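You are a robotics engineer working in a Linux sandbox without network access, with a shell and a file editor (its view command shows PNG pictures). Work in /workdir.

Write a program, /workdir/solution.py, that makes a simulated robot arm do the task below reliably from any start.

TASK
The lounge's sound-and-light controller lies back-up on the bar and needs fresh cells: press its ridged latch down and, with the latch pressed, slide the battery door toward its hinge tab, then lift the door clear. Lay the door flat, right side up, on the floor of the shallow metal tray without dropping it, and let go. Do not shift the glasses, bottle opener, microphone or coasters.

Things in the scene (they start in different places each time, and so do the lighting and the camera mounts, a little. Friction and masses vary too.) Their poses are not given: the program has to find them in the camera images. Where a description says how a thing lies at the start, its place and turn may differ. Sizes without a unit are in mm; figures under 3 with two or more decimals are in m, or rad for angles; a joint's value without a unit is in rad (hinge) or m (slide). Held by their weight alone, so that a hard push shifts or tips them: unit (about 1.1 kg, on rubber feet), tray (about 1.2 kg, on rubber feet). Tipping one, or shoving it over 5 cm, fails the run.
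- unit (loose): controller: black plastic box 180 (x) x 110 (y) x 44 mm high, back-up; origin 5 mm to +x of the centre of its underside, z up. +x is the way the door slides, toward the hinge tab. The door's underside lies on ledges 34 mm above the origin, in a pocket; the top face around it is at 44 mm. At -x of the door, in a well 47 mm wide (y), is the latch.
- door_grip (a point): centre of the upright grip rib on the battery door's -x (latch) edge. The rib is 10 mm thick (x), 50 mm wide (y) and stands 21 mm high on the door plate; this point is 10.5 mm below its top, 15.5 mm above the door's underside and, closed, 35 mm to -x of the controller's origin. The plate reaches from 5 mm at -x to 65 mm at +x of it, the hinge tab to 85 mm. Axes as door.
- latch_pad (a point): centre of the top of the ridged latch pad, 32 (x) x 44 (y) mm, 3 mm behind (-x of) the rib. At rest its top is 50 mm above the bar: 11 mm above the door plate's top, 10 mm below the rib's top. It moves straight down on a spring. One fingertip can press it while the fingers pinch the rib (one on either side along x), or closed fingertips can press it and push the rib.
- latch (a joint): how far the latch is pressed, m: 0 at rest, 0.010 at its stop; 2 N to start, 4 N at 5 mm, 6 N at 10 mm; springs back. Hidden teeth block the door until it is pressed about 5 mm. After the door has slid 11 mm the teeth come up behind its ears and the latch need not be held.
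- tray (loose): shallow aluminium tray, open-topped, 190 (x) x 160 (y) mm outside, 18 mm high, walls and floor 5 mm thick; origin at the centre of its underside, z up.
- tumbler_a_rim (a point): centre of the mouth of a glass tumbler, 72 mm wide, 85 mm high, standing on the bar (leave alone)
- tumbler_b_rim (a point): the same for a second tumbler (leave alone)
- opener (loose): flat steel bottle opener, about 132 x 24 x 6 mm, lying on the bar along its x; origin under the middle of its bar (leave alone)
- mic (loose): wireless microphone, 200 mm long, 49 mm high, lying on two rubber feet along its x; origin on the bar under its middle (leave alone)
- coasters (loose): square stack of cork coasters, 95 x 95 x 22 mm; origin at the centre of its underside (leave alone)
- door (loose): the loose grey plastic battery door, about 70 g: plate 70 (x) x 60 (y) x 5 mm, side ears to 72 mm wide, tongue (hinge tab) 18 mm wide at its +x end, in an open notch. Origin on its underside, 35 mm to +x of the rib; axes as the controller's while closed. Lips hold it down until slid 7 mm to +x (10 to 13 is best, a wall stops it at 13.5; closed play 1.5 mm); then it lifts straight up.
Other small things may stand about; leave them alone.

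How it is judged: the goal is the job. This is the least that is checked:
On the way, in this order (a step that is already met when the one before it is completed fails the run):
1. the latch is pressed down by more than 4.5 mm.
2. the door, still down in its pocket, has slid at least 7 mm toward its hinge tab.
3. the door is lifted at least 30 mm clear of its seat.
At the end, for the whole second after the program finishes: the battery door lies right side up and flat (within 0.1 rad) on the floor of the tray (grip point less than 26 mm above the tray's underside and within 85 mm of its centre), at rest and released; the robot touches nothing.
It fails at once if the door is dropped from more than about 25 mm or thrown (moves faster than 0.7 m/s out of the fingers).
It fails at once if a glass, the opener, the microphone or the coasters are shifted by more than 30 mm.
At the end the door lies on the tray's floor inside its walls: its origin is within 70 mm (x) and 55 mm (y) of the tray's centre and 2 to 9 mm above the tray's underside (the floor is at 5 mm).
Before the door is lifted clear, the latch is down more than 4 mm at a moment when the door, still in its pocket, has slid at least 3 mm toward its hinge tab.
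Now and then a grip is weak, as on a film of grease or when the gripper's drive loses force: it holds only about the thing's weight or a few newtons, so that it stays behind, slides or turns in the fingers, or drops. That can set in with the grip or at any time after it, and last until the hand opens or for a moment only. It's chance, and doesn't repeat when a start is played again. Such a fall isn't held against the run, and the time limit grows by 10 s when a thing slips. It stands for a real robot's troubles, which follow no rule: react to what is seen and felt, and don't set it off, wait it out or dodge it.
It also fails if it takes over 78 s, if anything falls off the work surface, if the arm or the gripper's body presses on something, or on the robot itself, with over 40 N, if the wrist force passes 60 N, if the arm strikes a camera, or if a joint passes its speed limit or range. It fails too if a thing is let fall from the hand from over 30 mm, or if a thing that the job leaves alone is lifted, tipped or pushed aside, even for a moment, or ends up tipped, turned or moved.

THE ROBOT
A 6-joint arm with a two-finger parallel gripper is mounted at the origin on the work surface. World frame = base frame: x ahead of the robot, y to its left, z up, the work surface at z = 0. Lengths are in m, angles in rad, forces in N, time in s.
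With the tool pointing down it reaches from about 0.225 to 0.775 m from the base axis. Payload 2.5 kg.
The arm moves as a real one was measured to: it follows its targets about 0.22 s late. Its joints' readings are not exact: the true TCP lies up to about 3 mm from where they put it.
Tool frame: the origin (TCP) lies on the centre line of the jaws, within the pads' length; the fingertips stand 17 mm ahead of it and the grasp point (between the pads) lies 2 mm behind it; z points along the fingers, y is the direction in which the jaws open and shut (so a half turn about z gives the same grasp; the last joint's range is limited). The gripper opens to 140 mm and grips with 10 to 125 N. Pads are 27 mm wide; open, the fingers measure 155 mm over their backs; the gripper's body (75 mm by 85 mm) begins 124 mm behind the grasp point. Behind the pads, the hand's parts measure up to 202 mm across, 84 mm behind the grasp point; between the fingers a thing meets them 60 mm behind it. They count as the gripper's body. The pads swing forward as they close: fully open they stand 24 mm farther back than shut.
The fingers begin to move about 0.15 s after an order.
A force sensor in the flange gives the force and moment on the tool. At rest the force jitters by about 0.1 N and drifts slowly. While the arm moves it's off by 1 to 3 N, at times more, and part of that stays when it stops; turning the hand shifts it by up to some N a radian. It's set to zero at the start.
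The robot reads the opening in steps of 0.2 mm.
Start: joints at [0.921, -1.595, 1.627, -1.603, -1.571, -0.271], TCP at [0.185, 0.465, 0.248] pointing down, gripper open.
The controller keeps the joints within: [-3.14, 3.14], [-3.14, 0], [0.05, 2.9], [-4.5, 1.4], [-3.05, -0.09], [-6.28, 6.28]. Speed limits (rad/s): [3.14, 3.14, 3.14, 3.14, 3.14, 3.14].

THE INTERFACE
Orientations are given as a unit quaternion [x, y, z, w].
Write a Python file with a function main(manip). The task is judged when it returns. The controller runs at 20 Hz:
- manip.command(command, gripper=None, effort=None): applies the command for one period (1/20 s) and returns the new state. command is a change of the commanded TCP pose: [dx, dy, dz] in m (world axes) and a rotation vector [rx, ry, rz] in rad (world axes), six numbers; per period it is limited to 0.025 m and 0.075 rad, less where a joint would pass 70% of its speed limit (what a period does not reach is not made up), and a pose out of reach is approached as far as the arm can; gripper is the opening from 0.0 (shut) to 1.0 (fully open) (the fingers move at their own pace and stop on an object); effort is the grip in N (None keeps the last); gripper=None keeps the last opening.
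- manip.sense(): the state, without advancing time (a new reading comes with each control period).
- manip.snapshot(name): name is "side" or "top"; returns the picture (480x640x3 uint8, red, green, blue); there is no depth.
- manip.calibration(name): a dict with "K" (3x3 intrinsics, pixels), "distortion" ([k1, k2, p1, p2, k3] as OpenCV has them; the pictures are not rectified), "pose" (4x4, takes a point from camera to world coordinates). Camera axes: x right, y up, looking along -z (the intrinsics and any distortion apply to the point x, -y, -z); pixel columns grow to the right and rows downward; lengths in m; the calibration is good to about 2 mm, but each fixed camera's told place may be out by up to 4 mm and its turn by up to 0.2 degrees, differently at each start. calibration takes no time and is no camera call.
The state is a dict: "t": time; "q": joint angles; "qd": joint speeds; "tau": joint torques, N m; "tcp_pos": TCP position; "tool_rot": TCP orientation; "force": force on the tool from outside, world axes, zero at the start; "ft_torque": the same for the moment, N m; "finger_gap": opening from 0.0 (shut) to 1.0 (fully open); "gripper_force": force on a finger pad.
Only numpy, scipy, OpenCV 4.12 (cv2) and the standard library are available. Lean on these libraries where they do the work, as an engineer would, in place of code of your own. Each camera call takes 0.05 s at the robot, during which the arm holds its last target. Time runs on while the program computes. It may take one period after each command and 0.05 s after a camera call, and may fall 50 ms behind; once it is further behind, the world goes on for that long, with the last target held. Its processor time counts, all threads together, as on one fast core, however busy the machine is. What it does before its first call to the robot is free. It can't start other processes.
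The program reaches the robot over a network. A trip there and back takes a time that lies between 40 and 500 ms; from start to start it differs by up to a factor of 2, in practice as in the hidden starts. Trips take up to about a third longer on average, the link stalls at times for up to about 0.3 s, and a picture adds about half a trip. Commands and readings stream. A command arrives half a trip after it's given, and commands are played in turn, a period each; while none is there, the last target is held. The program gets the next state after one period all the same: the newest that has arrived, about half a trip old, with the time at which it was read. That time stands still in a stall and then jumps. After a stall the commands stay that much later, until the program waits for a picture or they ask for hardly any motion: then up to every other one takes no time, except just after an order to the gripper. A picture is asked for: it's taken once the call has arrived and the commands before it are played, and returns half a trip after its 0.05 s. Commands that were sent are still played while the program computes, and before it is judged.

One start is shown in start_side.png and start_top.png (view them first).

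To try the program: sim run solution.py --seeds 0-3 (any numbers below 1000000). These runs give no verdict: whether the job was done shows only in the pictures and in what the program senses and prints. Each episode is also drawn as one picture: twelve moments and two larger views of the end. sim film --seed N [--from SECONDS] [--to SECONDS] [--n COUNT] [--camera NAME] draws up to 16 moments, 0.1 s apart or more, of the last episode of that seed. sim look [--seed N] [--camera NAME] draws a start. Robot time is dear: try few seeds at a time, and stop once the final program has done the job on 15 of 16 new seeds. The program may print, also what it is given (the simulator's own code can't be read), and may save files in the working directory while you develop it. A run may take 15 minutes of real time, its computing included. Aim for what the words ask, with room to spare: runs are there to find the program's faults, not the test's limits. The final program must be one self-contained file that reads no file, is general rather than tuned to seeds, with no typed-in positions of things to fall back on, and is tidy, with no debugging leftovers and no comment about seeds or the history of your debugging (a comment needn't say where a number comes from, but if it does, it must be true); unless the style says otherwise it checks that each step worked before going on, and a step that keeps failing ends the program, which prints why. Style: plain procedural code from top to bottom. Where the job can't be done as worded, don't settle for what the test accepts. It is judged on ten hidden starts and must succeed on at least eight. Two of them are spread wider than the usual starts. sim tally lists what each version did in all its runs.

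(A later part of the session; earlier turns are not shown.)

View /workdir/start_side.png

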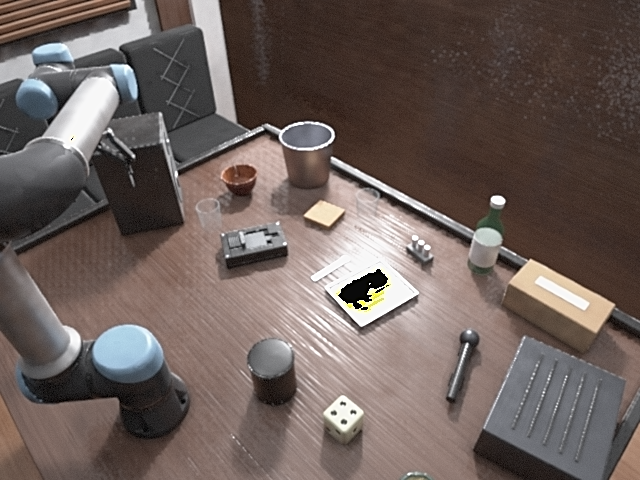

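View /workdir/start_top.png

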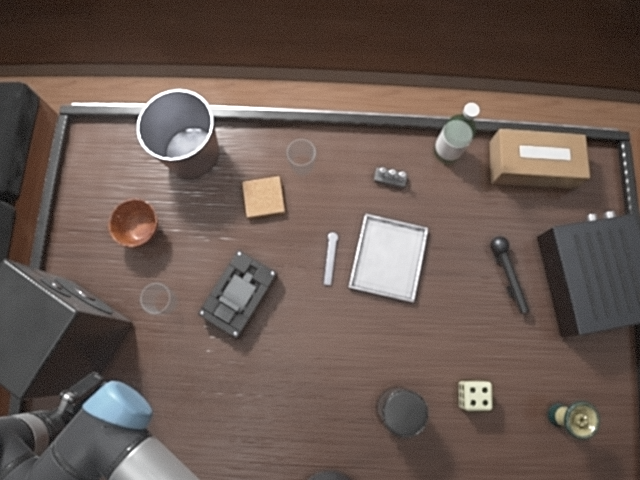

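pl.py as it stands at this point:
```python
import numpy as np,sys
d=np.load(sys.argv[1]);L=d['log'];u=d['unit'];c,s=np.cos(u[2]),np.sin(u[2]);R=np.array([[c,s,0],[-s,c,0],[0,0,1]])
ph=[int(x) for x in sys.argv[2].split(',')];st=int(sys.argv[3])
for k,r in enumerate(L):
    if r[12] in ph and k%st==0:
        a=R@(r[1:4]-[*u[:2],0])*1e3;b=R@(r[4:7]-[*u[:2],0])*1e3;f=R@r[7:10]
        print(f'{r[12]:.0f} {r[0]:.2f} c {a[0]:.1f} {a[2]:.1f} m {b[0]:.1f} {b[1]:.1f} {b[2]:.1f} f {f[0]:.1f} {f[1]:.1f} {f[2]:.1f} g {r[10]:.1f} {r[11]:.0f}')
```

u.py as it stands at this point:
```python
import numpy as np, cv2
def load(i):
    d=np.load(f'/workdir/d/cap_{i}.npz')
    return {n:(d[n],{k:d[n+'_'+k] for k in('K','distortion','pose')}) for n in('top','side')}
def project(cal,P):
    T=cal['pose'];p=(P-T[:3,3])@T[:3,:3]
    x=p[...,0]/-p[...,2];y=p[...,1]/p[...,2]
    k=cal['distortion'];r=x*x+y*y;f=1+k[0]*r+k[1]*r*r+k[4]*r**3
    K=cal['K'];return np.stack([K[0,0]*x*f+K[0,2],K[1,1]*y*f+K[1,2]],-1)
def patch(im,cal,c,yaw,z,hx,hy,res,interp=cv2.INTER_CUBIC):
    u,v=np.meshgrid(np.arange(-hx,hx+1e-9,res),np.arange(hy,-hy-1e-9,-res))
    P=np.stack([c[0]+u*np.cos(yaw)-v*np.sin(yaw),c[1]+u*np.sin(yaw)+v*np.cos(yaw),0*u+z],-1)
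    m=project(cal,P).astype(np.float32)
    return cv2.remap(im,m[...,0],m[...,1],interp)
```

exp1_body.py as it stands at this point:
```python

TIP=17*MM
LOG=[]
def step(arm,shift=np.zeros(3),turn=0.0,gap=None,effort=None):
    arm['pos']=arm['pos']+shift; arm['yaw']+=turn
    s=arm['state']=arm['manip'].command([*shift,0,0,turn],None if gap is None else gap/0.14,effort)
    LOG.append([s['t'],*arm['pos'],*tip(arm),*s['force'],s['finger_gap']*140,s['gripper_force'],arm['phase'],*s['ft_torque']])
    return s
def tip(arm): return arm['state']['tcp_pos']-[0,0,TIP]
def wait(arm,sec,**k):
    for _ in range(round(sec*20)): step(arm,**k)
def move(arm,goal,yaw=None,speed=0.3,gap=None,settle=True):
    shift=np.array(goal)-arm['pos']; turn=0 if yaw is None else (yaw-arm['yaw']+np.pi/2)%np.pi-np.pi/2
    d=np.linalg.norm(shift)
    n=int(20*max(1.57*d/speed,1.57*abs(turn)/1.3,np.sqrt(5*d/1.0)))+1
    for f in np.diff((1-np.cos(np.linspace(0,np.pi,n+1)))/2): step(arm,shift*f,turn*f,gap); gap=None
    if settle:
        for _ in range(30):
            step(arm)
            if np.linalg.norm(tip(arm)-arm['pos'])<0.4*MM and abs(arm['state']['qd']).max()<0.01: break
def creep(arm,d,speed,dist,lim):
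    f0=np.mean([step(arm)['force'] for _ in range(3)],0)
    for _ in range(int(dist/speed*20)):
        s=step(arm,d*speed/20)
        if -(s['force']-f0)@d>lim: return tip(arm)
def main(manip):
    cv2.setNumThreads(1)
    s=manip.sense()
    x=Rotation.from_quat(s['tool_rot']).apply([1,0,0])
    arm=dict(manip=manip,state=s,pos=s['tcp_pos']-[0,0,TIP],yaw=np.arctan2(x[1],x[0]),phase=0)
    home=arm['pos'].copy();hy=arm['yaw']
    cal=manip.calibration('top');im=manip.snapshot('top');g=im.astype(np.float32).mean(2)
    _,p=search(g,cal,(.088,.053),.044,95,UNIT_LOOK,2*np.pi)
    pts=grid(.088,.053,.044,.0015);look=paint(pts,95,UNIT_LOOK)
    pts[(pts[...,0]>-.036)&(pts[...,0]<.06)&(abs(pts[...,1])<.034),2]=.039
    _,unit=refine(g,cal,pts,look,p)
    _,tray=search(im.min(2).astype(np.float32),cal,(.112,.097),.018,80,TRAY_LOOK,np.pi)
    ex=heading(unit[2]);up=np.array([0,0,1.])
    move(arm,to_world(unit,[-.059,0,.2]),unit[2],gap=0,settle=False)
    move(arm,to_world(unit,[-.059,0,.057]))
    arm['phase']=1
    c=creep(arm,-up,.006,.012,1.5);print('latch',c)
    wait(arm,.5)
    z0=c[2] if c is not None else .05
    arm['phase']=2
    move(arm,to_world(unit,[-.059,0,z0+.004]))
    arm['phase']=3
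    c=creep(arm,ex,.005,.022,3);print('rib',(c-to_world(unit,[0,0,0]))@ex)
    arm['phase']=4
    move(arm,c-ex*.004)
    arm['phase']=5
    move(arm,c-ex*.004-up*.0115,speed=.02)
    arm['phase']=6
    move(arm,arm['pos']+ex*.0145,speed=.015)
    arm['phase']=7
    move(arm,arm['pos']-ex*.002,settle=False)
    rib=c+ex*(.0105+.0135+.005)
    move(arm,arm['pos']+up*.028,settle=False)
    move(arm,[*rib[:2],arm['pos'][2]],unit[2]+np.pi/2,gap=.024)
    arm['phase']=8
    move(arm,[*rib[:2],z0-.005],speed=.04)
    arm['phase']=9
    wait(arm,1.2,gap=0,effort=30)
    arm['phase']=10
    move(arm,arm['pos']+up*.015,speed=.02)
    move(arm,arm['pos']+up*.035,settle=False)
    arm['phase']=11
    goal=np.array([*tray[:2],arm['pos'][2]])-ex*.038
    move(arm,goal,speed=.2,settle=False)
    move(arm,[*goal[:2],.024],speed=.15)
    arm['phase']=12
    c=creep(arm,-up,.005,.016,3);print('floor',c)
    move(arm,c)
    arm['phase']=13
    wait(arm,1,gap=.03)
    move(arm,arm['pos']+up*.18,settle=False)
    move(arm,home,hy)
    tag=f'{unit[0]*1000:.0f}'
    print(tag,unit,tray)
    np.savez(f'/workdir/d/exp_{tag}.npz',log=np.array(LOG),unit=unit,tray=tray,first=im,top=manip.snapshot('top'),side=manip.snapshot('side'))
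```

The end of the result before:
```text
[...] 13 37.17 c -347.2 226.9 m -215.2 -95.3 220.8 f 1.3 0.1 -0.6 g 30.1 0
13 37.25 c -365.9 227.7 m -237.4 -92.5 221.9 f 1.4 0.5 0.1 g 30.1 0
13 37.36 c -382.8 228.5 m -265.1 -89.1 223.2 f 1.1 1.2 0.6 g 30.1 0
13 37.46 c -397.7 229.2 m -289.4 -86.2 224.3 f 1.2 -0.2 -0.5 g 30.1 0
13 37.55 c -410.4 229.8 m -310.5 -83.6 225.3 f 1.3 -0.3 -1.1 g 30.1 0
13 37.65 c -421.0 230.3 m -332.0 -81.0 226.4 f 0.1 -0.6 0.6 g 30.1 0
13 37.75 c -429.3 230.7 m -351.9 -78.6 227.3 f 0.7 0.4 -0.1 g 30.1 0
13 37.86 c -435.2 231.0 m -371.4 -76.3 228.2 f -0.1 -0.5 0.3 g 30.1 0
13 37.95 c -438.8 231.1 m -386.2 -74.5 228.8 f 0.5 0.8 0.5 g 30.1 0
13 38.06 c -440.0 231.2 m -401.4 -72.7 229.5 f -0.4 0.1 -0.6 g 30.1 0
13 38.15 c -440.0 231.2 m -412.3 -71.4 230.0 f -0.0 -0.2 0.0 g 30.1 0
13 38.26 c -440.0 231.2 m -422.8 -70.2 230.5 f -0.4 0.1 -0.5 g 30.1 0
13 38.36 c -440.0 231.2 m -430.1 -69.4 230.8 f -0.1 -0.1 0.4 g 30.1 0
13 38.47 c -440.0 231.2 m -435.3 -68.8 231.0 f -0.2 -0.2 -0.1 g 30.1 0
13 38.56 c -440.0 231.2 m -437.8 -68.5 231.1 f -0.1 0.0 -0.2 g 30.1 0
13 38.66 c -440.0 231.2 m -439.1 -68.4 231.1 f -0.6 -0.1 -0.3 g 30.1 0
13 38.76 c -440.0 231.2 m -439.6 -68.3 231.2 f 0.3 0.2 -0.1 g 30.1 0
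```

```bash
cd /workdir; python3 pl.py d/exp_502.npz 3,4,6,8,9 4 | awk 'NR>8'; python3 -c "
from u import *
rows=[]
for tag,c in((519,3),(502,1)):
  d=np.load(f'd/exp_{tag}.npz');L=load(c);r=[];r2=[]
  for n in('top','side'):
    for p,z in((d['tray'],.01),(d['unit'],.044)):
      a=patch(d[n],L[n][1],p,p[2],z,.11,.1,.0005);b=patch(L[n][0],L[n][1],p,p[2],z,.11,.1,.0005)
      r.append(a);r2.append(np.clip(128+2*(a.astype(int)-b),0,255).astype(np.uint8))
  rows+=[np.hstack(r),np.hstack(r2)]
cv2.imwrite('d/a.png',np.vstack(rows)[...,::-1])
"
```

View /workdir/d/a.png

```text
3 10.96 c -51.5 55.7 m -53.8 0.0 55.7 f -1.6 0.7 0.0 g 0.0 0
3 11.16 c -50.5 55.7 m -52.8 0.0 55.7 f -1.8 0.6 -0.5 g 0.0 0
3 11.36 c -49.5 55.7 m -51.8 0.0 55.7 f -2.0 0.5 -0.1 g 0.0 0
3 11.57 c -48.5 55.7 m -50.7 0.0 55.7 f -2.2 0.4 -0.4 g 0.0 0
3 11.77 c -47.5 55.7 m -49.8 -0.0 55.7 f -2.4 0.6 -0.3 g 0.0 0
3 11.96 c -46.5 55.7 m -48.8 0.0 55.7 f -2.7 0.4 0.0 g 0.0 0
3 12.16 c -45.5 55.7 m -48.1 -0.0 55.7 f -5.0 0.3 0.1 g 0.0 1
4 12.34 c -52.1 55.7 m -47.7 -0.1 55.8 f -9.3 0.8 0.8 g 0.0 3
4 12.55 c -52.1 55.7 m -47.1 -0.1 55.8 f -6.9 0.9 0.9 g 0.0 2
4 12.74 c -52.1 55.7 m -49.9 -0.0 55.7 f -2.4 1.1 0.7 g 0.0 0
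4 12.96 c -52.1 55.7 m -51.7 -0.0 55.7 f -1.6 0.9 0.1 g 0.0 0
6 14.55 c -52.0 44.2 m -52.1 -0.1 44.6 f -2.3 2.9 4.8 g -0.0 2
6 14.76 c -51.2 44.2 m -52.1 -0.1 44.5 f -2.1 3.0 4.8 g -0.0 2
6 14.97 c -49.2 44.2 m -52.0 -0.1 44.5 f -2.6 3.0 4.8 g -0.0 2
6 15.17 c -46.6 44.2 m -51.8 -0.1 44.5 f -6.8 3.2 5.0 g -0.0 2
6 15.37 c -43.7 44.2 m -50.3 -0.3 44.6 f -6.9 1.1 5.0 g -0.0 2
6 15.53 c -41.0 44.2 m -48.3 -0.4 44.7 f -6.9 1.1 4.4 g -0.0 2
6 15.76 c -38.9 44.2 m -45.3 -0.4 44.7 f -7.0 1.4 4.2 g -0.0 2
6 15.96 c -37.7 44.2 m -42.7 -0.4 44.7 f -7.6 1.4 4.7 g -0.0 2
6 16.16 c -37.6 44.2 m -40.4 -0.4 44.7 f -7.4 0.9 4.5 g -0.0 2
6 16.37 c -37.6 44.2 m -38.9 -0.4 44.7 f -7.6 0.9 4.7 g -0.0 2
6 16.56 c -37.6 44.2 m -38.4 -0.4 44.7 f -7.4 1.0 4.3 g -0.0 2
6 16.77 c -37.6 44.2 m -38.4 -0.4 44.7 f -8.0 1.1 4.9 g -0.0 2
6 16.97 c -37.6 44.2 m -38.4 -0.4 44.7 f -7.9 1.0 4.8 g -0.0 2
6 17.17 c -37.6 44.2 m -38.4 -0.4 44.7 f -8.3 1.0 4.8 g -0.0 2
6 17.37 c -37.6 44.2 m -38.4 -0.4 44.7 f -7.9 0.9 4.7 g -0.0 2
6 17.56 c -37.6 44.2 m -38.4 -0.4 44.7 f -8.1 1.2 4.8 g -0.0 2
8 20.95 c -19.1 70.0 m -19.1 -0.0 72.2 f 5.9 2.4 0.1 g 24.0 0
8 21.16 c -19.1 64.1 m -19.1 -0.0 72.2 f 6.1 2.4 0.2 g 24.0 0
8 21.35 c -19.1 56.6 m -19.1 -0.1 70.8 f 6.3 3.0 0.3 g 24.0 0
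8 21.56 c -19.1 50.1 m -19.1 -0.1 66.1 f 6.9 2.7 0.6 g 24.0 0
8 21.75 c -19.1 46.9 m -19.1 -0.1 59.6 f 6.8 2.8 0.4 g 24.0 0
8 21.97 c -19.1 46.7 m -19.1 -0.0 52.4 f 6.2 3.3 -0.4 g 24.0 0
8 22.17 c -19.1 46.7 m -19.0 -0.0 48.2 f 7.6 2.9 0.6 g 24.0 0
8 22.37 c -19.1 46.7 m -19.0 -0.0 47.0 f 7.4 3.0 1.0 g 24.0 0
9 22.55 c -19.1 46.7 m -19.0 -0.0 46.8 f 7.2 3.0 1.0 g 24.0 0
9 22.76 c -19.1 46.7 m -19.0 -0.0 46.8 f 7.2 2.9 1.1 g 24.0 0
9 22.96 c -19.1 46.7 m -19.0 -0.1 46.9 f 7.0 3.5 2.6 g 8.2 31
9 23.16 c -19.1 46.7 m -19.0 -0.1 46.9 f 7.1 3.1 2.8 g 8.2 31
9 23.36 c -19.1 46.7 m -19.0 -0.1 46.9 f 7.3 3.6 2.5 g 8.2 31
9 23.57 c -19.1 46.7 m -19.0 -0.1 46.9 f 7.0 3.5 2.5 g 8.2 31
```

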